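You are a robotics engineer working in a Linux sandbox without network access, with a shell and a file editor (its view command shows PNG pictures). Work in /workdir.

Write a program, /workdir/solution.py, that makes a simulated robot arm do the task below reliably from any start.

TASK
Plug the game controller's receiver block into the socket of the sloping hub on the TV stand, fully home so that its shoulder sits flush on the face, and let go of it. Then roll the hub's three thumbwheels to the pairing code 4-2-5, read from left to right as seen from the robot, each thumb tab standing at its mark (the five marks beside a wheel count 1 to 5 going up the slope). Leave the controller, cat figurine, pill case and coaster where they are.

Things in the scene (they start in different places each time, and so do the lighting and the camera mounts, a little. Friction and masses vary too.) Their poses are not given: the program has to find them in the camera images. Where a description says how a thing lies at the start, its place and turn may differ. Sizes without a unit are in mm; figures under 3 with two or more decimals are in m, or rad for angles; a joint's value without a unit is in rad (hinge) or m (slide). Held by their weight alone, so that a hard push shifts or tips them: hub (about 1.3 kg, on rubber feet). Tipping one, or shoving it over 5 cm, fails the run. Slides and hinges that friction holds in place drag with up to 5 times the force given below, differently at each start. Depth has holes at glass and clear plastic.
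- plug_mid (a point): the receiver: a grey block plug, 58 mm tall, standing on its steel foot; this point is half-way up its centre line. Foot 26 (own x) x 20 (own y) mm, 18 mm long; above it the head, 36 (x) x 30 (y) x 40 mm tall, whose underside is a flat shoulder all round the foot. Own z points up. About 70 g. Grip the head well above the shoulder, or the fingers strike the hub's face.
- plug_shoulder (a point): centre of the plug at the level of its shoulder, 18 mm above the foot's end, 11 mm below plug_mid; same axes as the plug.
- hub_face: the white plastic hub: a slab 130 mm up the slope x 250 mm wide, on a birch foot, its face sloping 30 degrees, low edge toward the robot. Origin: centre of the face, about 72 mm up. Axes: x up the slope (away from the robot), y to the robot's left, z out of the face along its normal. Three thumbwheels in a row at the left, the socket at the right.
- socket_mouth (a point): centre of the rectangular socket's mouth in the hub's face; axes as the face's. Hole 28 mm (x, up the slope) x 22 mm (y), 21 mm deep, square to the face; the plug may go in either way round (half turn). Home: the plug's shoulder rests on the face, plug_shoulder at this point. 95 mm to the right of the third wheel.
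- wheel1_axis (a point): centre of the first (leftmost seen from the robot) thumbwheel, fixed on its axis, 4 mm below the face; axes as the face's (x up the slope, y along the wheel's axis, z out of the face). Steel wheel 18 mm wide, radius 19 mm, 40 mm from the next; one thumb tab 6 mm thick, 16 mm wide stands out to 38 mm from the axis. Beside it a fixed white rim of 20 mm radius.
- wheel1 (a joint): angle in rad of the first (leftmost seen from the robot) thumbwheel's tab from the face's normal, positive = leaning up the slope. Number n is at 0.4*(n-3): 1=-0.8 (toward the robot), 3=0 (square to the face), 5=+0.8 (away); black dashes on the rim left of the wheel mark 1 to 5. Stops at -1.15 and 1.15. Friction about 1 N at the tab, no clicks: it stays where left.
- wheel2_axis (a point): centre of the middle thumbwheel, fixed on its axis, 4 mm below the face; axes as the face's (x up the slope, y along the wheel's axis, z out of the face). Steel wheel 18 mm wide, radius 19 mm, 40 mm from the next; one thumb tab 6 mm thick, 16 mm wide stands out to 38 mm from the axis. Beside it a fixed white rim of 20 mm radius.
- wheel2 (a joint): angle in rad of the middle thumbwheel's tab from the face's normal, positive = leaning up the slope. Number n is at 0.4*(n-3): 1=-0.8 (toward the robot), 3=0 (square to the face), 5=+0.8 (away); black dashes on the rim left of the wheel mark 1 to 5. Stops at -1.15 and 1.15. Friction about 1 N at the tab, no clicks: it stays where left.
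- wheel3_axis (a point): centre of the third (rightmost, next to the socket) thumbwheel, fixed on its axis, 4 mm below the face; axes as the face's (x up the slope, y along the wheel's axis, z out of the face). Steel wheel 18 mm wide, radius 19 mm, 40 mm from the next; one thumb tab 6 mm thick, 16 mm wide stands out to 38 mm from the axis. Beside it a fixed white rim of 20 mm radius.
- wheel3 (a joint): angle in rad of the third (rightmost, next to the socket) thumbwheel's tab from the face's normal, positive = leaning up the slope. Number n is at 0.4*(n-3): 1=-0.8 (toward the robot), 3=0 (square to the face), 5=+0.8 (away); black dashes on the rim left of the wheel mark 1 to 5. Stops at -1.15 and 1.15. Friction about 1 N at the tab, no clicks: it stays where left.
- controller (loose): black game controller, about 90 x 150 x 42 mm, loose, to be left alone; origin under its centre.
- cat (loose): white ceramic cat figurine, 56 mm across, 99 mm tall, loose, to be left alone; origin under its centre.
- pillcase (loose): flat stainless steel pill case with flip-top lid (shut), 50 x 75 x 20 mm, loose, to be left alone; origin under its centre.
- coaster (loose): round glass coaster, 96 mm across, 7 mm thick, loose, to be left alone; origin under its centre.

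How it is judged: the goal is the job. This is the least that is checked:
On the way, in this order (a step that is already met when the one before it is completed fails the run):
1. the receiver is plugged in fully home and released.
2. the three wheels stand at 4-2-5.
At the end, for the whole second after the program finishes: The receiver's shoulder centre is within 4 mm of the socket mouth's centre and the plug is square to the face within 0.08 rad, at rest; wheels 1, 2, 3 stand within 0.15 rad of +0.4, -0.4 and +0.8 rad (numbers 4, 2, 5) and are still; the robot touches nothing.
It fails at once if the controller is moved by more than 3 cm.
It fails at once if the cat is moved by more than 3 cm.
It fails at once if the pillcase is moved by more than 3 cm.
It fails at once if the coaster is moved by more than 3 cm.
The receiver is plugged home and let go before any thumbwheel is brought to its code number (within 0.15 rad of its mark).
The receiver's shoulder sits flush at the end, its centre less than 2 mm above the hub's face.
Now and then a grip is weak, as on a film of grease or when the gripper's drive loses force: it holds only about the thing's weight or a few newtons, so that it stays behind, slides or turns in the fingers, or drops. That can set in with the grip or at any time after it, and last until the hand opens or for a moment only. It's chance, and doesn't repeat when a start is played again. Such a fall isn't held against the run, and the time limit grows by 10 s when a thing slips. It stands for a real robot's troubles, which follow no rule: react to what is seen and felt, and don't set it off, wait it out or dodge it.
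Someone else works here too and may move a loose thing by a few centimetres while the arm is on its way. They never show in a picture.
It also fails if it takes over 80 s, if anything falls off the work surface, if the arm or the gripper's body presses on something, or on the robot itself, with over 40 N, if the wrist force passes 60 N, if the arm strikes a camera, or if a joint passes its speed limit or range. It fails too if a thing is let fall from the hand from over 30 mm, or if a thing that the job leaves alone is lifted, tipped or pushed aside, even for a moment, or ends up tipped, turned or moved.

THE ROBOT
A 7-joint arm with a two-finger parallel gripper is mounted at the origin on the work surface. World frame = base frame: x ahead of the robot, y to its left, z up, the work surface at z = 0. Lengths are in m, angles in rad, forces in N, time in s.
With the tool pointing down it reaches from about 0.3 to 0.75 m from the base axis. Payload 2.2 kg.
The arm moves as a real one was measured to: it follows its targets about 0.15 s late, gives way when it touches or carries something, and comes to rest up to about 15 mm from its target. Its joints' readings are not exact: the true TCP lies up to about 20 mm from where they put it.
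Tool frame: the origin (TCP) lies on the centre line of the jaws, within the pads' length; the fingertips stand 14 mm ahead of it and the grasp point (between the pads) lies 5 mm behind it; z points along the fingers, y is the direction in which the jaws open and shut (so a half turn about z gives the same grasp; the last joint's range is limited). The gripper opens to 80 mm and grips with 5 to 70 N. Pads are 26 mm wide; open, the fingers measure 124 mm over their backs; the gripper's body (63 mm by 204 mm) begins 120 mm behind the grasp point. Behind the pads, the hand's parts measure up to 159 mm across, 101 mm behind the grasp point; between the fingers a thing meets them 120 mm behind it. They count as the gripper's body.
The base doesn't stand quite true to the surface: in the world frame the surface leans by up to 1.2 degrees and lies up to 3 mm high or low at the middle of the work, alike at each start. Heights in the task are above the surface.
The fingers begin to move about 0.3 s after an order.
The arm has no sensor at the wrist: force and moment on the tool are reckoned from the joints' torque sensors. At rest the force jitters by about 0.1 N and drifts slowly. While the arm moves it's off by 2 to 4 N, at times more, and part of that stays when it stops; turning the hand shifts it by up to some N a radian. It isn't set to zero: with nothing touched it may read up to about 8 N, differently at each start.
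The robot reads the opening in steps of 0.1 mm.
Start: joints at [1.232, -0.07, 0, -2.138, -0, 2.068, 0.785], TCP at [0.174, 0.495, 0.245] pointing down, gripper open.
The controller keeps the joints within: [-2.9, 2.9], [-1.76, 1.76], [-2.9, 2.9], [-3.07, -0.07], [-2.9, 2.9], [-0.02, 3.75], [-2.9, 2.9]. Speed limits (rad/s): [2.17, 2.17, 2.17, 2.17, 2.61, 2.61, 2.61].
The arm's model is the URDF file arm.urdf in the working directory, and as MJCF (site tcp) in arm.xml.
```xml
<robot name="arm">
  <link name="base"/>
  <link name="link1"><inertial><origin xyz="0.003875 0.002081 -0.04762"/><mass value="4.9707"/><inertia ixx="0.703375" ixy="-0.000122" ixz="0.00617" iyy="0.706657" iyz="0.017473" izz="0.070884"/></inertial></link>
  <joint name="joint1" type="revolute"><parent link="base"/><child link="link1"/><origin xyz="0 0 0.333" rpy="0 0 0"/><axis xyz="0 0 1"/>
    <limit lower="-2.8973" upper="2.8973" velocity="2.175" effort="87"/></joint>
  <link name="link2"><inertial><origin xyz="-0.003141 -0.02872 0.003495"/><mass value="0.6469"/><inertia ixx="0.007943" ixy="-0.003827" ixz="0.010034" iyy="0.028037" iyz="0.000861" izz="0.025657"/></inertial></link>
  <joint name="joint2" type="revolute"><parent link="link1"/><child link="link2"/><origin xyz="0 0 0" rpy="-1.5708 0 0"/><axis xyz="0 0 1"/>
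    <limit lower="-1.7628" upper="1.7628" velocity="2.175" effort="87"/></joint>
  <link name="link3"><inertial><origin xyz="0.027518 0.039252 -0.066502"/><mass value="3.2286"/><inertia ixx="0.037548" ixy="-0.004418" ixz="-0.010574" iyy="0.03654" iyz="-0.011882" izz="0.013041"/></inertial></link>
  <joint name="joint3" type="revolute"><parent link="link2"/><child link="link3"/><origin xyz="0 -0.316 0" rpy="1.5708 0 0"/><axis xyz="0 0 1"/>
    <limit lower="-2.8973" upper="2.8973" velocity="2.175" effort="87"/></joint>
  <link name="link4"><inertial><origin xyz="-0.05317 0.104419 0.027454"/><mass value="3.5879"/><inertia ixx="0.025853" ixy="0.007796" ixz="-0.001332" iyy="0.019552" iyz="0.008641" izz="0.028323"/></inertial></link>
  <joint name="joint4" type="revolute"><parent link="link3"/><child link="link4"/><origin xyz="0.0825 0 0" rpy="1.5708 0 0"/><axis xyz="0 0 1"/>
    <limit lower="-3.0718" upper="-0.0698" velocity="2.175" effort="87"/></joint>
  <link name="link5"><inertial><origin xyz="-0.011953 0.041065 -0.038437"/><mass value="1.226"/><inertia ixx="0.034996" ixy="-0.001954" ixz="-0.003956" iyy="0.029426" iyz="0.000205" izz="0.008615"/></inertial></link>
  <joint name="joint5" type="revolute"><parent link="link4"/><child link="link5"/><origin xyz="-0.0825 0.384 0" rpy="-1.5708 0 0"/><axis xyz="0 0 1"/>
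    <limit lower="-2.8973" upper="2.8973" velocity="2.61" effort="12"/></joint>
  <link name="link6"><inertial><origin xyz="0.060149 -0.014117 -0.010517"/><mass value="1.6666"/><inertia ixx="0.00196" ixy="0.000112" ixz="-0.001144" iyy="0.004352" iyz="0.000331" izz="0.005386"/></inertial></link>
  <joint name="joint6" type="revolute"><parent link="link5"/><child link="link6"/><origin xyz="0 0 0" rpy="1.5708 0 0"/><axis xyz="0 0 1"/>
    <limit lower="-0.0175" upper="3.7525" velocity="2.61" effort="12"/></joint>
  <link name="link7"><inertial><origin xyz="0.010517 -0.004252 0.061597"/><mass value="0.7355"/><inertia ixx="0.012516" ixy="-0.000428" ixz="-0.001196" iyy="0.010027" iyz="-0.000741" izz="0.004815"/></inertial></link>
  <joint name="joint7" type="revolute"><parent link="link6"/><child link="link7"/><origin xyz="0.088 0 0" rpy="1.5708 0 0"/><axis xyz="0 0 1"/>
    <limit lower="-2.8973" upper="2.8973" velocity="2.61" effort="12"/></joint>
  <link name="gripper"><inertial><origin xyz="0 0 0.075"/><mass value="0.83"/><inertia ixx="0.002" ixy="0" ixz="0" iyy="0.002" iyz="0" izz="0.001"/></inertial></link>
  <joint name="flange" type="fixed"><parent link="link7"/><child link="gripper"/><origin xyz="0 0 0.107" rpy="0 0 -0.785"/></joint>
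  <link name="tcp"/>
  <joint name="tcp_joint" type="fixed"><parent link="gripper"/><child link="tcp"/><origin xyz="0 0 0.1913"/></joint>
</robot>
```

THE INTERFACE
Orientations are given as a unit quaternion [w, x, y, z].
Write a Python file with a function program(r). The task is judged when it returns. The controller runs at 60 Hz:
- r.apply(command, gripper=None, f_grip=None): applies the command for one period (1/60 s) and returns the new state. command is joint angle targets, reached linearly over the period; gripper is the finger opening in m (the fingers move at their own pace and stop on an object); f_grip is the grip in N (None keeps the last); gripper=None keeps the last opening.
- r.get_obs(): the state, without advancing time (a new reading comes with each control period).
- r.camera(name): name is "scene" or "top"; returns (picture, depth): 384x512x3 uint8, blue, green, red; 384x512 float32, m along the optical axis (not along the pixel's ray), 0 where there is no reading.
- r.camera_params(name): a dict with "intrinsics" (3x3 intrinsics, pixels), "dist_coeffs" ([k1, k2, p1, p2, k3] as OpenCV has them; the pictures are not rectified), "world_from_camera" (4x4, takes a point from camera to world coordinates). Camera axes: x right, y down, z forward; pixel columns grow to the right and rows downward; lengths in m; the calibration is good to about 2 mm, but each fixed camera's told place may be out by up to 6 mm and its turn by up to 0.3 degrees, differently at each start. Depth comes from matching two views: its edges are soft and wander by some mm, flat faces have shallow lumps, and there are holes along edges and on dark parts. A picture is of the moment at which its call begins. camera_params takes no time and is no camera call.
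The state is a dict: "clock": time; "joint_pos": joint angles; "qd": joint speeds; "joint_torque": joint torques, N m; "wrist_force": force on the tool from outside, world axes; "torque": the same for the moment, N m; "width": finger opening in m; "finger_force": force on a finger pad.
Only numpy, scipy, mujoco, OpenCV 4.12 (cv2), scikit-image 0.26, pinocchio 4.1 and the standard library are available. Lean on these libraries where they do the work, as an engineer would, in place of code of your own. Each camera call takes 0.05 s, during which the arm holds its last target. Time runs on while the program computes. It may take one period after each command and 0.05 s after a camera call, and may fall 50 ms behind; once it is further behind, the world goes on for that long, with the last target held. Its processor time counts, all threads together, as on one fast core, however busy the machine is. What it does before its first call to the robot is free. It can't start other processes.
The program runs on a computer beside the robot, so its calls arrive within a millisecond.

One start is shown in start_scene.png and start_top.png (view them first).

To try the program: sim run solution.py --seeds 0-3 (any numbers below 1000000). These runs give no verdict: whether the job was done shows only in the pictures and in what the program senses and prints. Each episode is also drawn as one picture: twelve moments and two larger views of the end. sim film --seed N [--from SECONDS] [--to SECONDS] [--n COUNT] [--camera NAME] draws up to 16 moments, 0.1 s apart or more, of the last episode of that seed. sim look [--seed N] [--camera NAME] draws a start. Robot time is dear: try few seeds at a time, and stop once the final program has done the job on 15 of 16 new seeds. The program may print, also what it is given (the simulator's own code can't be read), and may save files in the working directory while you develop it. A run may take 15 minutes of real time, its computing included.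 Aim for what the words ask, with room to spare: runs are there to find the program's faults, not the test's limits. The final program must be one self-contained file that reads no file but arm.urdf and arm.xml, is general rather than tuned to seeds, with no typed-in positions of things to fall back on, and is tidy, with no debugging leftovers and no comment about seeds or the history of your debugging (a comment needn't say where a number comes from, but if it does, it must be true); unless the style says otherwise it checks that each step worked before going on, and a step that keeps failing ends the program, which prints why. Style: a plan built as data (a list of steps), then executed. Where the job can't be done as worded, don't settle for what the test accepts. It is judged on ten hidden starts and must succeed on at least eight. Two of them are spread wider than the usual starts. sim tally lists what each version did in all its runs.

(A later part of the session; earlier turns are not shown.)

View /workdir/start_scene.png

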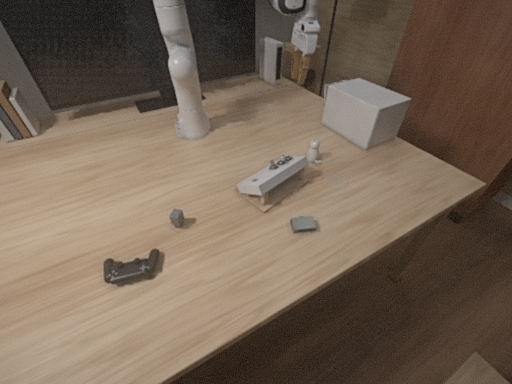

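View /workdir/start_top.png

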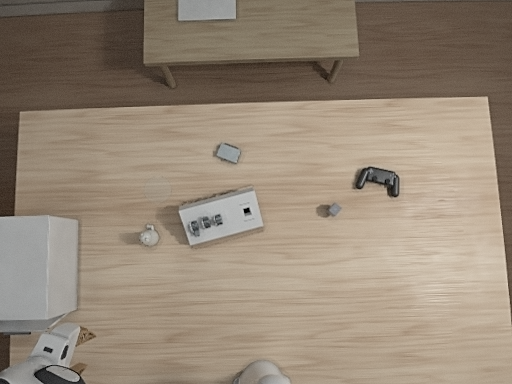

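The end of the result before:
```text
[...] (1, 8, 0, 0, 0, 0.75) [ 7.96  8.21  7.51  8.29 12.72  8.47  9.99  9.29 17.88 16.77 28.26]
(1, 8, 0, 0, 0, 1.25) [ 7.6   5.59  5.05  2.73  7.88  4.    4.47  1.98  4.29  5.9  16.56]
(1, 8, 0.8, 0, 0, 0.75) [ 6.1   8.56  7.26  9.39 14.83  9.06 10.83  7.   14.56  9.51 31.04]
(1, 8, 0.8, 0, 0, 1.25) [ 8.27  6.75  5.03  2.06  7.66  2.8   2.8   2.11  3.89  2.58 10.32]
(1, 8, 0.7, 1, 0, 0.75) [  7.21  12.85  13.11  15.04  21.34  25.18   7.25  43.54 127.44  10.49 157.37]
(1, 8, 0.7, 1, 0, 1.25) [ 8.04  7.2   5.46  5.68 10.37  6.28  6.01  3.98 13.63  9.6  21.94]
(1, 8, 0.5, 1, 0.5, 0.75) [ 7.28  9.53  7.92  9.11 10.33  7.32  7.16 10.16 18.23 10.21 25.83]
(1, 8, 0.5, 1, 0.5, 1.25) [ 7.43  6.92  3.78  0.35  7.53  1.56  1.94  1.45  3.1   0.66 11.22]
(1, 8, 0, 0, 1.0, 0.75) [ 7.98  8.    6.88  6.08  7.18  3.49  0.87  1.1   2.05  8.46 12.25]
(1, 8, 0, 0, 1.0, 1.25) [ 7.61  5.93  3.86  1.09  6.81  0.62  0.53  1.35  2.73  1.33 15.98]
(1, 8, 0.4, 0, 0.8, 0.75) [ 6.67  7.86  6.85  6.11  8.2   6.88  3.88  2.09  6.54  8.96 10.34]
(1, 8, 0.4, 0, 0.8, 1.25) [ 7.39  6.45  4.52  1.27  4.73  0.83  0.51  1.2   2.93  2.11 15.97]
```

```bash
cd /workdir; cat > dev/v4.py <<'E'
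import pickle,cv2,numpy as np,sys
np.set_printoptions(precision=2,suppress=True,linewidth=200)
rows=[]
for k in range(6):
  d=pickle.load(open('dev/g_%d.pkl'%k,'rb'));out=[]
  for n in('top','scene'):
    D=np.array([b for a,b in d[n]]);D=D.sum(0)/np.maximum((D>0).sum(0),1)
    P=d[n+'_p'];K=P['intrinsics'];T=P['world_from_camera']
    u,v=np.meshgrid(np.arange(512),np.arange(384))
    xy=cv2.undistortPoints(np.stack([u,v],-1).reshape(-1,1,2).astype(float),K,P['dist_coeffs']).reshape(384,512,2)
    W=(np.dstack([xy,np.ones((384,512))])*D[...,None])@T[:3,:3].T+T[:3,3]
    X=W[(abs(W[...,0]-.5)<.3)&(abs(W[...,1])<.45)&(abs(W[...,2])<.03)];A=np.c_[X[:,0]-.5,X[:,1],np.ones(len(X))];ok=np.ones(len(X),bool)
    for i in range(5): c=np.linalg.lstsq(A[ok],X[ok,2],rcond=None)[0];r=X[:,2]-A@c;ok=abs(r)<2.5*r[ok].std()
    print(k,n,c*1e3,r[ok].std()*1e3)
    H=W[...,2]-(W[...,0]-.5)*c[0]-W[...,1]*c[1]-c[2]
    h=cv2.applyColorMap(np.clip((H+.01)/.08*255,0,255).astype(np.uint8),cv2.COLORMAP_TURBO);h[D==0]=0;out.append(h)
  rows.append(np.hstack(out))
cv2.imwrite('dev/a.png',np.vstack([np.hstack(rows[i:i+2]) for i in(0,2,4)]))
log,shots,P=pickle.load(open('dev/ex.pkl','rb'))
f=lambda s,n,x,y:cv2.resize(np.mean([a for a,b in s[n]],0).astype(np.uint8)[y:y+90,x:x+110],None,fx=9,fy=9,interpolation=cv2.INTER_NEAREST)
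d=pickle.load(open('dev/g_0.pkl','rb'));d1=pickle.load(open('dev/g_1.pkl','rb'))
g=lambda d,n,x,y:cv2.resize(np.mean([a for a,b in d[n]],0).astype(np.uint8)[y:y+36,x:x+50],None,fx=12,fy=12,interpolation=cv2.INTER_CUBIC)
d3=pickle.load(open('dev/g_3.pkl','rb'))
cv2.imwrite('dev/b.png',np.vstack([np.hstack([g(d,'top',220,185),g(d,'scene',228,163),g(d,'top',330,215)]),np.hstack([g(d1,'top',145,196),g(d1,'scene',280,140),g(d1,'scene',125,172)]),np.hstack([g(d3,'top',198,218),g(d3,'scene',235,135),g(d3,'top',345,198)])]))
E
python dev/v4.py
```

View /workdir/dev/a.png

View /workdir/dev/b.png

```text
0 top [-8.42  4.32  2.27] 1.9568769268063748
0 scene [-13.2    6.34   8.42] 1.083577167376134
1 top [-10.3    8.53  -1.73] 2.0029485188466603
1 scene [-7.97  6.18 -2.86] 1.0938827385173948
2 top [-5.42  4.03  3.53] 2.1025503776221086
2 scene [-8.5   8.05 -1.96] 1.1059787063552664
3 top [-8.05 -0.52  9.96] 1.9349375402763282
3 scene [-6.99  1.28  0.75] 1.124528692689401
4 top [-9.26  3.48 -3.18] 1.9568434293473158
4 scene [-11.42   3.88   6.59] 1.1008257575383407
5 top [-7.78  3.51 -3.04] 2.024671273358168
5 scene [-11.24   1.05   1.19] 1.1055346324767816
```

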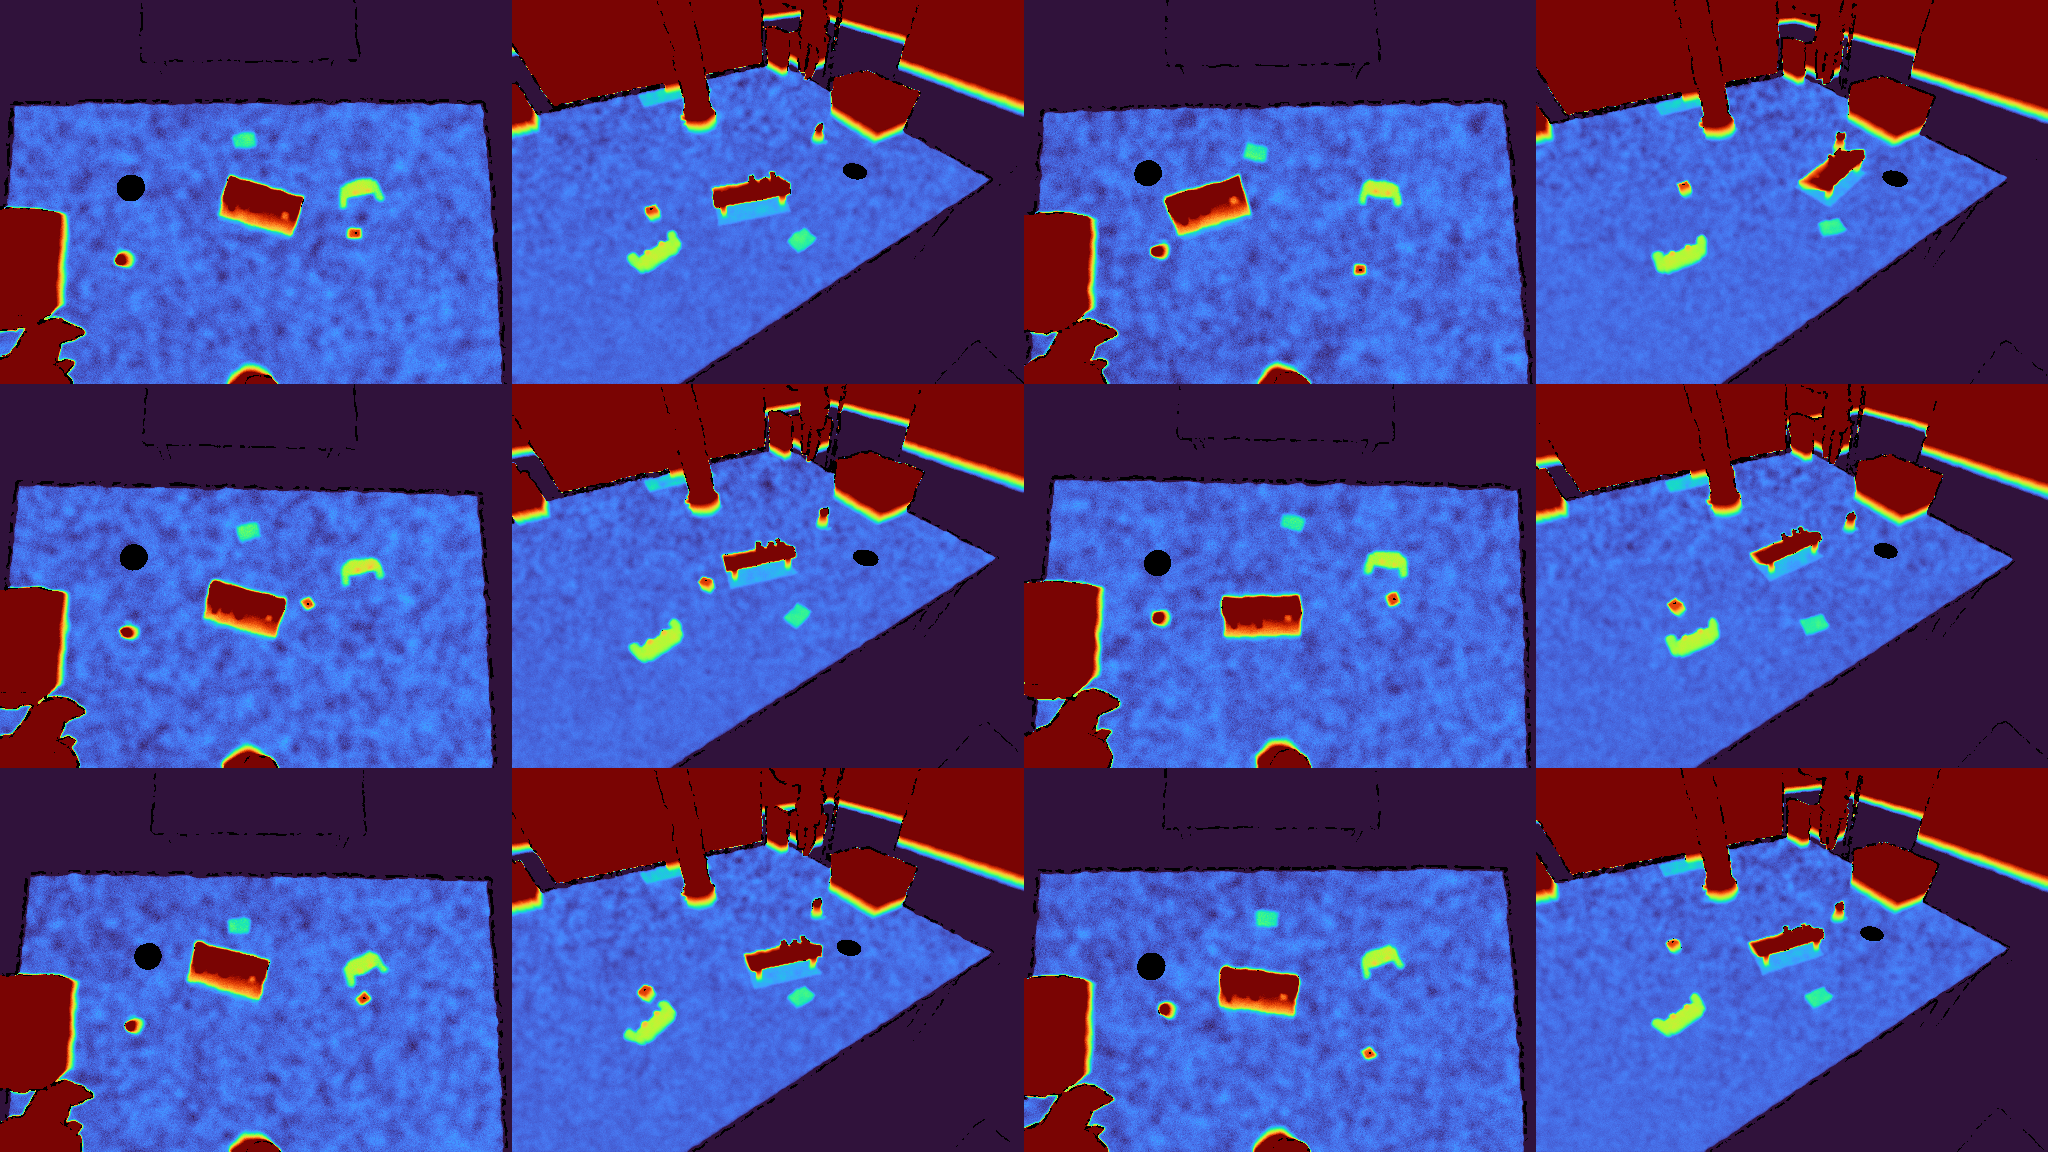

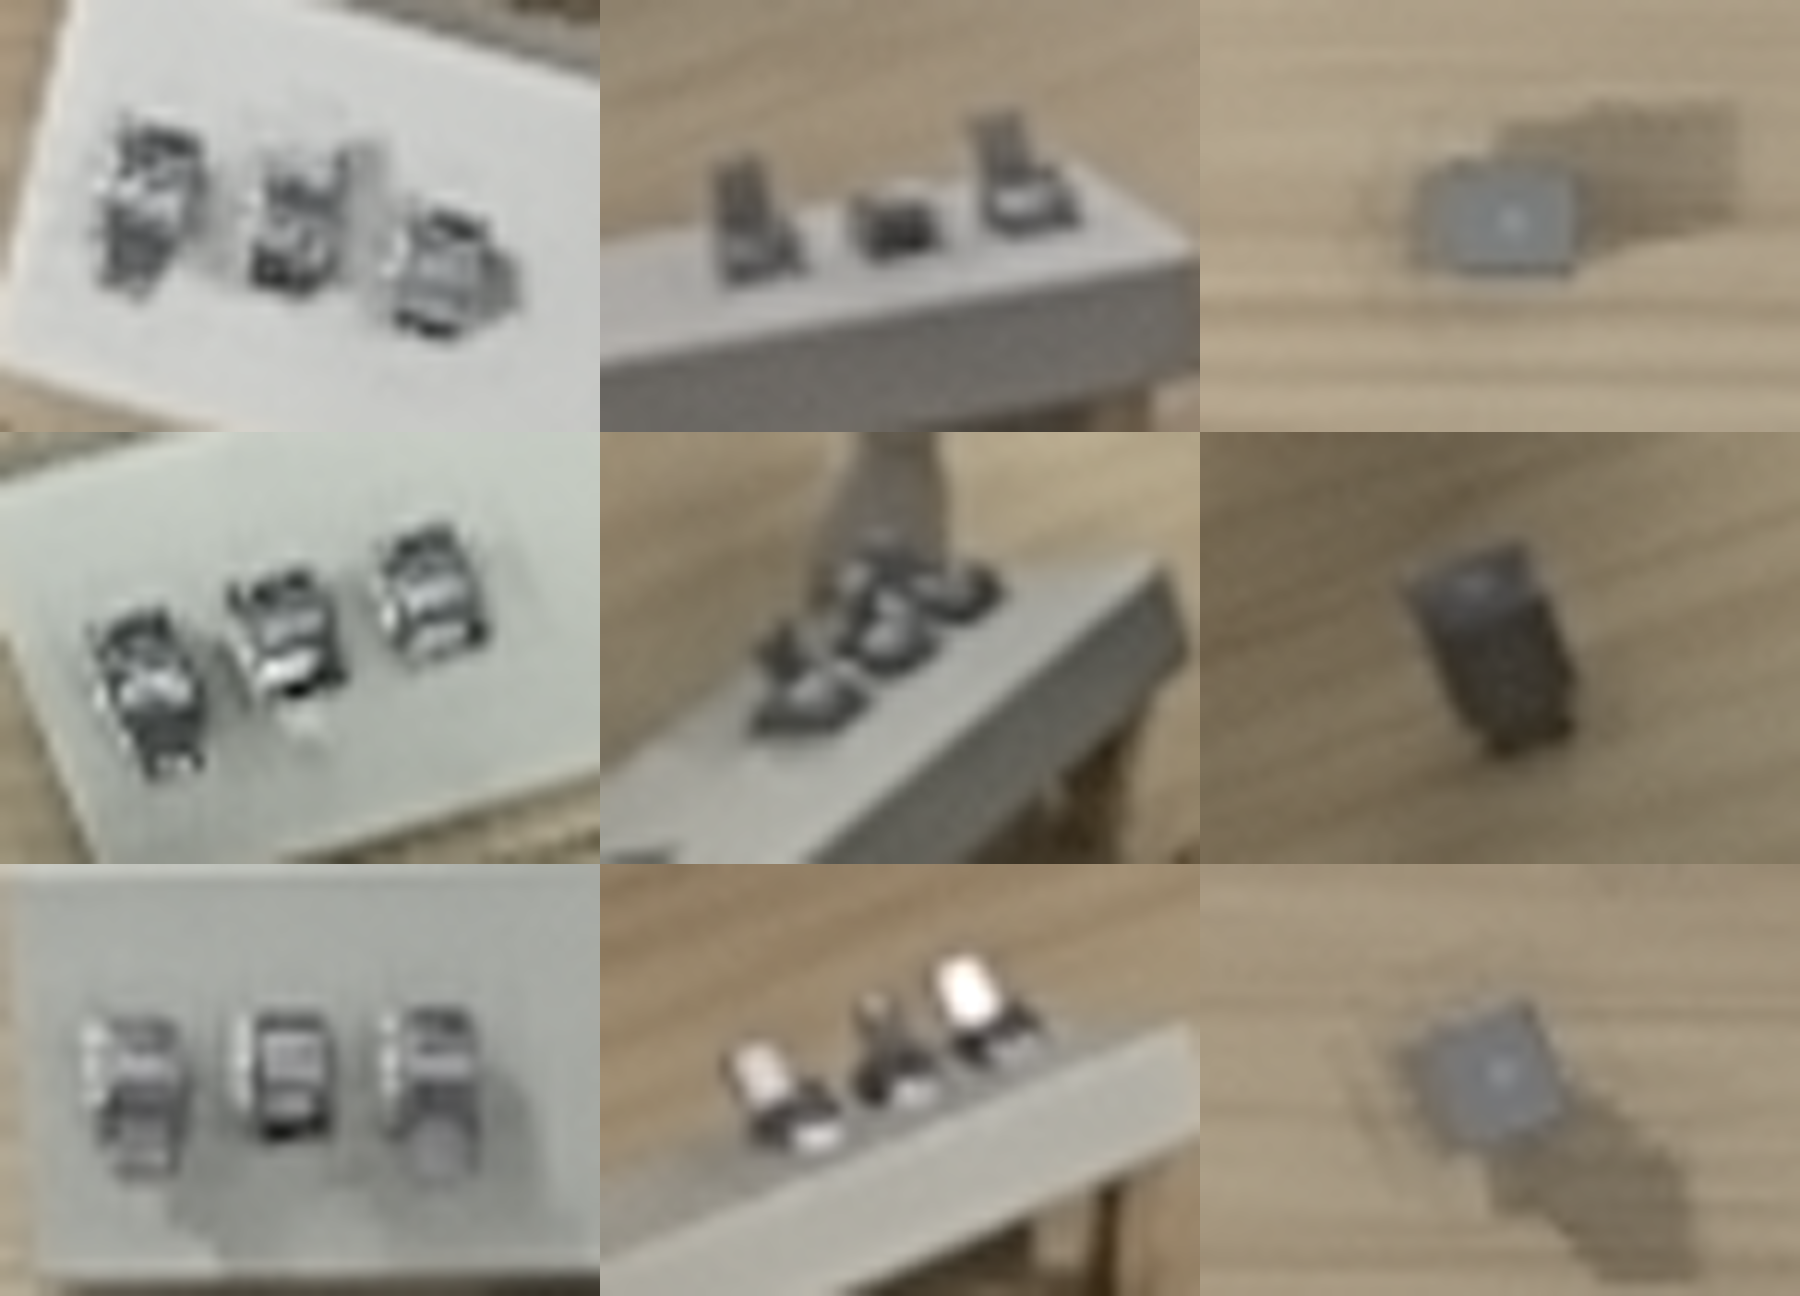

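```bash
cd /workdir; cat > dev/core.py <<'E'
import cv2
import mujoco
import numpy as np
from scipy import ndimage

cv2.setNumThreads(1)

MM = 1e-3
DT = 1 / 60
CAMERAS = ("top", "scene")


class StepFailed(Exception):
    """A step's check did not hold."""


# ---------------------------------------------------------------- geometry

def rot(vector):
    return cv2.Rodrigues(np.asarray(vector, float))[0]


def rotvec(R):
    quat, out = np.zeros(4), np.zeros(3)
    mujoco.mju_mat2Quat(quat, np.ascontiguousarray(R).ravel())
    mujoco.mju_quat2Vel(out, quat, 1.0)
    return out


def pose(p=(0, 0, 0), turn=(0, 0, 0)):
    T = np.eye(4)
    T[:3, :3], T[:3, 3] = rot(turn), p
    return T


def inv(T):
    out = np.eye(4)
    out[:3, :3] = T[:3, :3].T
    out[:3, 3] = -T[:3, :3].T @ T[:3, 3]
    return out


def carry(T, points):
    return np.asarray(points) @ T[:3, :3].T + T[:3, 3]


def twist(A, B):
    """Shift and turn from pose A to pose B, in the parent's axes."""
    return np.concatenate([B[:3, 3] - A[:3, 3], rotvec(B[:3, :3] @ A[:3, :3].T)])


def nudged(T, step):
    out = np.eye(4)
    out[:3, :3], out[:3, 3] = rot(step[3:]) @ T[:3, :3], T[:3, 3] + step[:3]
    return out


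class Prism:
    """A convex outline (mm) drawn out along one axis; the outline's axes follow that one cyclically."""

    def __init__(self, outline, axis, low, high):
        outline = np.array(outline, float)
        n = len(outline)
        corners = np.vstack([np.c_[np.full(n, end), outline] for end in (low, high)])
        self.corners = np.roll(corners, axis, axis=1) * MM
        side = np.roll(outline, -1, axis=0) - outline
        normals = np.vstack([np.c_[np.zeros(n), side[:, 1], -side[:, 0]], [-1, 0, 0], [1, 0, 0]])
        normals = np.roll(normals / np.linalg.norm(normals, axis=1)[:, None], axis, axis=1)
        inside = np.sum(normals[0] * (self.corners.mean(0) - self.corners[0])) > 0
        normals[:n] *= -1 if inside else 1
        self.normals, self.offsets = normals, (self.corners @ normals.T).max(0)
        # Each edge: its two corners and its two faces.
        self.edges = np.array([edge for i in range(n) for edge in (
            (i, (i + 1) % n, i, n), (n + i, n + (i + 1) % n, i, n + 1), (i, n + i, (i - 1) % n, i))])

    def cast(self, eye, rays):
        """Where rays first meet the prism, in ray lengths (inf for a miss), and on which face."""
        rate = self.normals @ rays.T
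        t = (self.offsets - self.normals @ eye)[:, None] / np.where(abs(rate) < 1e-12, 1e-12, rate)
        entry = np.where(rate < 0, t, -np.inf)
        near, far = entry.max(0), np.where(rate >= 0, t, np.inf).min(0)
        return np.where((near < far) & (near > 0), near, np.inf), entry.argmax(0)

    def distance(self, points):
        """A lower bound of each point's distance from the prism, negative inside."""
        return (points @ self.normals.T - self.offsets).max(-1)

    def visible_edges(self, eye, outline_only, spacing):
        """Middles and spans of short pieces of the edges that face the eye."""
        front = (self.normals @ eye > self.offsets).astype(int)
        count = front[self.edges[:, 2]] + front[self.edges[:, 3]]
        edges = self.edges[count == 1 if outline_only else count >= 1]
        start, span = self.corners[edges[:, 0]], self.corners[edges[:, 1]] - self.corners[edges[:, 0]]
        pieces = np.maximum(np.round(np.linalg.norm(span, axis=1) / spacing), 1).astype(int)
        which = np.repeat(np.arange(len(edges)), pieces)
        along = (np.arange(len(which)) - (np.cumsum(pieces) - pieces)[which] + 1) / (pieces[which] + 1)
        return start[which] + along[:, None] * span[which], span[which] / (pieces[which, None] + 1)


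def box(x, y, z):
    return Prism([(y[0], z[0]), (y[1], z[0]), (y[1], z[1]), (y[0], z[1])], 0, *x)


def disc(radius, y):
    return Prism([(radius * np.cos(a), radius * np.sin(a)) for a in np.arange(16) * np.pi / 8], 1, *y)


# ---------------------------------------------------------------- shapes

# Hub, in the frame of its face.
SLOPE, FACE_HEIGHT = np.radians(30), 72 * MM
SLAB = box((-65, 65), (-125, 125), (-34, 0))
SOCKET = np.array([0, -85, 0]) * MM
MOUTH = box((-14, 14), (SOCKET[1] / MM - 11, SOCKET[1] / MM + 11), (0, 0.01))
AXLES = [SOCKET + np.array([0, 95 + 40 * i, -4]) * MM for i in (2, 1, 0)]

# A thumbwheel, in the frame of its axle.
WHEEL, RIM, TAB = disc(19, (-9, 9)), disc(20, (10, 16)), box((-3, 3), (-8, 8), (0, 38))

# Plug, in the frame of its shoulder.
FOOT_LENGTH, HEAD_HEIGHT = 18 * MM, 40 * MM
PLUG = [box((-18, 18), (-15, 15), (0, 40)), box((-13, 13), (-10, 10), (-18, 0))]

# Hand, in the tool frame; a finger's outline is (thickness, z).
TIP, HALF_PAD = 14 * MM, 13 * MM
FINGER = [(0, 14), (1.5, 14), (19, -22), (32, -58), (39, -88), (39, -106), (0, -106)]
PALM = [box((-32, 32), (-102, 102), (-200, -125)), box((-50, 50), (-50, 50), (-330, -200))]


def fingers(width):
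    return [Prism([(side * (width / MM / 2 + y), z) for y, z in FINGER], 0, -13, 13) for side in (-1, 1)]


class Kinematics:
    def __init__(self):
        self.model = mujoco.MjModel.from_xml_path("arm.xml")
        self.data = mujoco.MjData(self.model)
        self.low, self.high = self.model.jnt_range.T

    def tool(self, q):
        self.data.qpos[:] = q
        mujoco.mj_kinematics(self.model, self.data)
        T = np.eye(4)
        T[:3, :3], T[:3, 3] = self.data.site_xmat[0].reshape(3, 3), self.data.site_xpos[0]
        return T

    def jacobian(self, q):
        self.tool(q)
        mujoco.mj_comPos(self.model, self.data)
        J = np.zeros((6, 7))
        mujoco.mj_jacSite(self.model, self.data, J[:3], J[3:], 0)
        return J


# ---------------------------------------------------------------- cameras

class Camera:
    def __init__(self, params):
        self.K, self.dist = np.array(params["intrinsics"]), np.array(params["dist_coeffs"], float)
        self.told = np.array(params["world_from_camera"])
        self.picture = self.depth = None
        grid = np.dstack(np.meshgrid(np.arange(512.0), np.arange(384.0)))
        self.pixel_rays = self.rays(grid)

    def rays(self, pixels):
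        xy = cv2.undistortPoints(pixels.reshape(-1, 1, 2), self.K, self.dist).reshape(pixels.shape)
        return np.concatenate([xy, np.ones(xy.shape[:-1] + (1,))], axis=-1)

    def project(self, points):
        k1, k2, p1, p2, k3 = self.dist
        x, y = points[..., 0] / points[..., 2], points[..., 1] / points[..., 2]
        r2 = x * x + y * y
        radial = 1 + r2 * (k1 + r2 * (k2 + r2 * k3))
        u = x * radial + 2 * p1 * x * y + p2 * (r2 + 2 * x * x)
        v = y * radial + 2 * p2 * x * y + p1 * (r2 + 2 * y * y)
        return np.stack([self.K[0, 0] * u + self.K[0, 2], self.K[1, 1] * v + self.K[1, 2]], axis=-1)

    def load(self, frames):
        """Average a few (picture, depth) frames."""
        self.picture = sum(f[0].astype(np.float32) for f in frames) / len(frames)
        self.depth = sum(f[1] for f in frames) / np.maximum(sum((f[1] > 0).astype(np.float32) for f in frames), 1)

    def sample(self, pixels):
        flat = pixels.reshape(-1, pixels.shape[-2], 2).astype(np.float32)
        out = cv2.remap(self.picture, flat, None, cv2.INTER_CUBIC, borderMode=cv2.BORDER_REPLICATE)
        return out.reshape(pixels.shape[:-1] + (3,))

    def depth_at(self, pixels):
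        u, v = np.clip(np.round(pixels), 0, (511, 383)).astype(int).T
        return self.depth[v, u]


class Edges:
    """The pieces of a body's edges that one camera should see, and where its picture has them."""

    def __init__(self, belief, name, body):
        self.belief, self.name, self.body = belief, name, body
        self.camera = camera = belief.cameras[name]
        seen_from = belief.in_camera(name, body, belief.x)
        eye = inv(seen_from)[:3, 3]
        parts = [p.visible_edges(eye, body == "hand", 9 * MM) for p in belief.shape(body)]
        points, spans = (np.vstack(part) for part in zip(*parts))
        keep = np.ones(len(points), bool)
        if body == "hand":
            keep &= points[:, 2] > -100 * MM
        in_camera = carry(seen_from, points)
        for other in belief.bodies():
            back = inv(belief.in_camera(name, other, belief.x))
            for prism in belief.shape(other) + (PALM if other == "hand" else []):
                keep &= prism.cast(back[:3, 3], in_camera @ back[:3, :3].T)[0] > 1 - 1.5 * MM
        pixels = camera.project(in_camera)
        depth = camera.depth_at(pixels)
        keep &= (depth == 0) | (depth > in_camera[:, 2] - 60 * MM)
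        keep &= np.all((pixels > 8) & (pixels < (503, 375)), axis=1)
        along = camera.project(carry(seen_from, points + spans)) - pixels
        length = np.linalg.norm(along, axis=1)
        keep &= length > 0.8
        self.points, self.along = points[keep], along[keep]
        self.normals = (along / (length[:, None] + 1e-9))[keep][:, ::-1] * (1, -1)
        self.shift = np.zeros(2)

    def pixels(self, x):
        return self.camera.project(carry(self.belief.in_camera(self.name, self.body, x), self.points))

    def contrast(self, pixels, offsets):
        """Colour step across each piece, at offsets along its normal."""
        steps = np.r_[offsets - 0.5, offsets + 0.5]
        grid = (pixels[:, None, None] + np.array([-0.35, 0, 0.35])[:, None, None] * self.along[:, None, None]
                + steps[:, None] * self.normals[:, None, None])
        profile = self.camera.sample(grid).mean(1)
        step = profile[:, len(offsets):] - profile[:, :len(offsets)]
        grey = step.mean(-1, keepdims=True)
        return np.sqrt(grey[..., 0] ** 2 + 4 * np.mean((step - grey) ** 2, axis=-1))

    def search(self, radius):
        """Slide the whole outline to where it fits best; return its score there, 0 to 1."""
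        if len(self.points) < 4:
            return 0.0
        pixels = self.pixels(self.belief.x)
        slide = np.arange(-radius, radius + 0.1, 0.5)
        shifts = np.dstack(np.meshgrid(slide, slide)).reshape(-1, 2)
        grid = pixels[:, None] + shifts
        across = 0.6 * self.normals[:, None]
        step = self.camera.sample(grid + across) - self.camera.sample(grid - across)
        grey = step.mean(-1, keepdims=True)
        power = grey[..., 0] ** 2 + 4 * np.mean((step - grey) ** 2, axis=-1)
        score = (power / (power + 15 ** 2)).mean(0)
        best = np.argmax(score - 0.02 * np.sum(shifts ** 2, axis=1) / max(radius, 1) ** 2)
        self.shift = shifts[best]
        return score[best]

    def measure(self, reach):
        """Find each piece in the picture, near where it is expected."""
        self.found, self.weight = np.zeros(0), np.zeros(0)
        if len(self.points) == 0:
            return
        pixels = self.pixels(self.belief.x) + self.shift
        self.shift = np.zeros(2)
        offsets = np.arange(-reach, reach + 0.01, 0.25)
        contrast = self.contrast(pixels, offsets)
        peak = (contrast[:, 1:-1] >= contrast[:, :-2]) & (contrast[:, 1:-1] > contrast[:, 2:])
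        merit = peak * contrast[:, 1:-1] * np.exp(-(offsets[1:-1] / reach) ** 2 * 2)
        rows, best = np.arange(len(pixels)), merit.argmax(1) + 1
        a, b, c = (contrast[rows, best + i] for i in (-1, 0, 1))
        offset = offsets[best] + 0.125 * np.clip((c - a) / np.maximum(2 * b - a - c, 1e-6), -1, 1)
        self.found = np.sum(pixels * self.normals, axis=1) + offset
        self.weight = peak.any(1) * b ** 4 / (b ** 4 + 9.0 ** 4)

    def residual(self, x):
        return self.found - np.sum(self.pixels(x) * self.normals, axis=1)

    def jacobian(self, x):
        """Pixels of motion across each piece per unit of each unknown."""
        T = self.belief.in_camera(self.name, self.body, x)
        points = carry(T, self.points)
        moved = self.camera.project(points[:, None] + 1e-5 * np.eye(3)) - self.camera.project(points)[:, None]
        pull = np.einsum("nij,nj->ni", moved, self.normals) / 1e-5
        motion = np.zeros((6, len(x)))
        for i in self.belief.unknowns_of(self.name, self.body):
            y = x.copy()
            y[i] += 1e-5
            motion[:, i] = twist(T, self.belief.in_camera(self.name, self.body, y)) / 1e-5
        return np.c_[pull, np.cross(points - T[:3, 3], pull)] @ motion

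    def agreement(self):
        """How many pieces lie where the model puts them."""
        return float(np.sum(self.weight * np.exp(-(self.residual(self.belief.x) / 0.6) ** 2)))


# ---------------------------------------------------------------- estimation

class Belief:
    """One Gaussian over the camera mounts, the joints' reading errors and the poses of the things."""

    MOUNT = {"top": np.r_[0:6], "scene": np.r_[6:12]}
    JOINTS, SLACK, TABLE, HUB, PLUG = np.r_[12:19], np.r_[19:22], np.r_[22:25], np.r_[25:28], np.r_[28:34]
    PIXEL_NOISE = 0.5

    def __init__(self, kinematics, cameras):
        self.kinematics, self.cameras = kinematics, cameras
        self.x, self.P = np.zeros(34), np.eye(34)
        for mount in self.MOUNT.values():
            self.forget(mount, [4 * MM] * 3 + [0.003] * 3)
        self.forget(self.JOINTS, 0.01)
        self.forget(self.SLACK, 1 * MM)
        self.forget(self.TABLE, [3 * MM, 0.015, 0.015])
        self.q, self.fingers = None, []
        self.plug_on, self.plug_base = None, np.eye(4)

    def forget(self, index, sigma, value=0.0):
        self.x[index] = value
        self.P[index, :] = self.P[:, index] = 0
        self.P[index, index] = np.square(sigma)

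    def set_hand(self, q, width):
        self.q, self.fingers = q, fingers(width)

    def put_plug(self, parent, T, sigma):
        """The plug is at T in its parent's frame, give or take sigma along and about the parent's axes."""
        self.plug_on, self.plug_base = parent, T
        self.forget(self.PLUG, sigma)

    def bodies(self):
        return ["hub", "hand"] + (["plug"] if self.plug_on else [])

    def shape(self, body):
        return {"hub": [SLAB, MOUTH], "hand": self.fingers, "plug": PLUG}[body]

    def unknowns_of(self, name, body):
        own = {"table": self.TABLE, "hub": np.r_[self.TABLE, self.HUB], "hand": np.r_[self.JOINTS, self.SLACK]}
        return np.r_[self.MOUNT[name], np.r_[own[self.plug_on], self.PLUG] if body == "plug" else own[body]]

    def frame(self, body, x=None):
        x = self.x if x is None else x
        if body in self.MOUNT:
            return nudged(self.cameras[body].told, x[self.MOUNT[body]])
        if body == "table":
            height, *lean = x[self.TABLE]
            return pose((0.5, 0, height), (*lean, 0)) @ pose((-0.5, 0, 0))
        if body == "hub":
            *place, yaw = x[self.HUB]
            return self.frame("table", x) @ pose((*place, FACE_HEIGHT), (0, 0, yaw)) @ pose(turn=(0, -SLOPE, 0))
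        if body == "hand":
            return self.hand(self.q, x)
        return self.frame(self.plug_on, x) @ self.plug_in_parent(x)

    def hand(self, q, x=None):
        x = self.x if x is None else x
        T = self.kinematics.tool(q + x[self.JOINTS])
        T[:3, 3] += x[self.SLACK]
        return T

    def plug_in_parent(self, x=None):
        return nudged(self.plug_base, (self.x if x is None else x)[self.PLUG])

    def in_camera(self, name, body, x):
        return inv(self.frame(name, x)) @ self.frame(body, x)

    def cloud(self, name, x=None, stride=1):
        """The depth picture as points in the table's frame, nan where there is no reading."""
        camera = self.cameras[name]
        depth = camera.depth[::stride, ::stride]
        points = camera.pixel_rays[::stride, ::stride] * np.where(depth > 0, depth, np.nan)[..., None]
        return carry(inv(self.in_camera(name, "table", self.x if x is None else x)), points)

    def observe(self, function, sigma):
        """Take in that function(x) is zero, give or take sigma."""
        value = np.atleast_1d(function(self.x))
        H = np.array([(function(self.x + step) - value) / 1e-5 for step in 1e-5 * np.eye(len(self.x))]).T
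        gain = self.P @ H.T @ np.linalg.inv(H @ self.P @ H.T + np.diag(np.square(sigma) * np.ones(len(value))))
        self.x = self.x - gain @ value
        self.P = self.P - gain @ H @ self.P

    def fit_table(self):
        """Tie both cameras to the surface that they see."""
        for name in CAMERAS:
            points = self.cloud(name, stride=4).reshape(-1, 3)
            points = points[np.all(abs(points - (0.5, 0, 0)) < (0.3, 0.45, 0.03), axis=1)]
            A, keep = np.c_[points[:, :2], np.ones(len(points))], np.ones(len(points), bool)
            for _ in range(6):
                plane = np.linalg.lstsq(A[keep], points[keep, 2], rcond=None)[0]
                error = points[:, 2] - A @ plane
                keep = abs(error) < 2.5 * error[keep].std()
            spots = np.array([(x, y, plane @ (x, y, 1)) for x in (0.3, 0.7) for y in (-0.3, 0.3)])
            spots = carry(self.in_camera(name, "table", self.x), spots)
            self.observe(lambda x: carry(inv(self.in_camera(name, "table", x)), spots)[:, 2], 1.0 * MM)

    def fit(self, radii, rounds=3):
        """Match the bodies' edges to the pictures; radii says how far (pixels) each body may be off.

        Returns for each body and camera the number of edge pieces that agree and the number expected."""
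        prior, information = self.x.copy(), np.linalg.inv(self.P)
        views = [Edges(self, name, body) for body in radii for name in CAMERAS]
        views = [v for v in views if len(v.points) >= 4]
        for view in views:
            if radii[view.body]:
                view.search(radii[view.body])
        A = information
        for turn in range(rounds):
            for view in views:
                view.measure(2.0 if turn == 0 else 1.5)
            jacobians = [view.jacobian(self.x) for view in views]
            for inner in range(4):
                A, b = information.copy(), information @ (prior - self.x)
                for view, J in zip(views, jacobians):
                    error = view.residual(self.x)
                    scale = 10.0 if turn == inner == 0 else 0.8 if turn == 0 else 0.4
                    weight = view.weight / (1 + (error / scale) ** 2) / self.PIXEL_NOISE ** 2
                    A += J.T @ (weight[:, None] * J)
                    b += J.T @ (weight * error)
                self.x = self.x + np.linalg.solve(A, b)
        self.P = np.linalg.inv(A)
        self.views = views
        return {body: np.array([sum(v.agreement() for v in views if v.body == body),
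                                sum(len(v.points) for v in views if v.body == body)]) for body in radii}

    def save(self):
        return self.x.copy(), self.P.copy(), self.plug_on, self.plug_base

    def restore(self, saved):
        self.x, self.P, self.plug_on, self.plug_base = saved[0].copy(), saved[1].copy(), *saved[2:]


def blobs(cloud, mask):
    """The connected patches of a mask, each as (points, pixel indices)."""
    labels, _ = ndimage.label(mask)
    for label, window in enumerate(ndimage.find_objects(labels), 1):
        inside = labels[window] == label
        if inside.sum() >= 20:
            yield cloud[window][inside], (window, inside)


def find_hub(belief):
    """The hub is the patch that is mostly a 30 degree slope of its size."""
    cloud = belief.cloud("top")
    best = None
    for points, _ in blobs(cloud, ndimage.binary_erosion((cloud[..., 2] > 0.03) & (cloud[..., 2] < 0.13))):
        if len(points) < 800:
            continue
        A, keep = np.c_[points[:, :2], np.ones(len(points))], np.ones(len(points), bool)
        for limit in (20, 12, 8, 6, 6):
            plane = np.linalg.lstsq(A[keep], points[keep, 2], rcond=None)[0]
            keep = abs(A @ plane - points[:, 2]) < limit * MM
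        if abs(np.arctan(np.hypot(*plane[:2])) - SLOPE) < 0.15 and (best is None or keep.sum() > len(best[0])):
            best = points[keep], np.arctan2(plane[1], plane[0])
    if best is None:
        raise StepFailed("no sloping hub in the top picture")
    points, yaw = best
    axes = rot((0, 0, yaw))[:2, :2]
    middle = axes @ np.percentile(points[:, :2] @ axes, (2, 98), axis=0).mean(0)
    belief.forget(belief.HUB, [0.02, 0.02, 0.1], (*middle, yaw))
E
cat > dev/dbg.py <<'E'
import numpy as np,cv2
def draw(b,name,centre,size=(60,45),z=8,views=None):
    cam=b.cameras[name];c=cam.project((np.linalg.inv(b.frame(name))@np.r_[centre,1])[:3]).round().astype(int)
    x0,y0=c[0]-size[0],c[1]-size[1]
    im=np.pad(cam.picture,((200,200),(200,200),(0,0)))[y0+200:y0+200+2*size[1],x0+200:x0+200+2*size[0]]
    im=cv2.resize(np.clip(im*1.2,0,255).astype(np.uint8),None,fx=z,fy=z,interpolation=cv2.INTER_CUBIC)
    f=lambda p:tuple((((p-(x0,y0)+.5)*z-.5)*16).round().astype(int))
    for v in (views or b.views):
        if v.name!=name:continue
        for p,a,n,r,w in zip(v.pixels(b.x),v.along,v.normals,v.residual(b.x),v.weight):
            cv2.line(im,f(p-.35*a),f(p+.35*a),(0,255,0),1,cv2.LINE_AA,4)
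            if w>.4:cv2.circle(im,f(p+n*r),24,(0,0,255),-1,cv2.LINE_AA,4)
    return im
E
cat > dev/t1.py <<'E'
import sys,pickle,time;sys.path.insert(0,'dev')
from core import *;import core;from dbg import *
np.set_printoptions(precision=2,suppress=True,linewidth=200)
def start(k):
    d=pickle.load(open('dev/g_%d.pkl'%k,'rb'));C={n:Camera(d[n+'_p']) for n in CAMERAS}
    for n in C:C[n].load(d[n][:3])
    b=Belief(Kinematics(),C);b.set_hand(d['obs']['joint_pos'],.08);t=time.time();b.fit_table();find_hub(b);x=b.x[b.HUB].copy()
    s=b.save();b.fit({'hub':6});b.P=s[1];r=b.fit({'hub':0});print(k,r,(b.x[b.HUB]-x)*1e3,b.x[:12]*1e3,b.x[b.TABLE]*1e3,time.time()-t);return b
if __name__=='__main__':
  R=[]
  for k in range(6):
    b=start(k);R.append(np.hstack([draw(b,n,b.frame('hub')[:3,3],(52,34),9) for n in CAMERAS]))
  cv2.imwrite('dev/a.png',np.vstack(R[:3]));cv2.imwrite('dev/b.png',np.vstack(R[3:]))
E
python dev/t1.py
```

View /workdir/dev/a.png

```text
0 {'hub': array([190.46, 235.  ])} [ -6.67  -0.04 -31.44] [-0.64 -1.26 -0.43  0.35  2.58 -0.78  0.48  1.43 -3.35 -1.6  -4.01  0.19] [ 2.13  5.22 13.74] 0.26456546783447266
1 {'hub': array([238.34, 295.  ])} [ -3.27  -4.46 -35.66] [ 1.62 -2.2   0.29 -2.69 -0.69 -0.9  -1.77  2.55  1.36  1.83  0.09  0.3 ] [-0.93  6.93 10.83] 0.2870485782623291
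2 {'hub': array([167.17, 234.  ])} [-7.67  2.38 12.56] [-2.8   0.55 -3.28  1.95  2.33 -1.51  2.97 -0.55  2.84 -1.45 -0.49  1.14] [0.25 6.66 9.72] 0.2963550090789795
3 {'hub': array([168.75, 268.  ])} [-2.86  2.52  0.46] [ 1.36  0.84 -7.06  1.32  0.33  1.32 -1.19 -0.93  2.17 -0.62 -0.24 -0.73] [2.75 0.89 5.66] 0.27687978744506836
4 {'hub': array([207.62, 257.  ])} [ -2.03   2.69 -15.09] [ 2.04  0.4   3.19  0.38  0.02  1.54 -2.35 -0.36 -4.07 -1.06 -2.85 -0.96] [ 0.49  4.71 12.21] 0.28084635734558105
5 {'hub': array([191.5, 241. ])} [ -2.8    0.69 -20.62] [ 1.62 -0.5   1.9  -1.15  1.12  1.04 -1.7   0.52 -0.52  0.72 -2.48 -0.89] [-0.77  2.61 11.82] 0.26397061347961426
```

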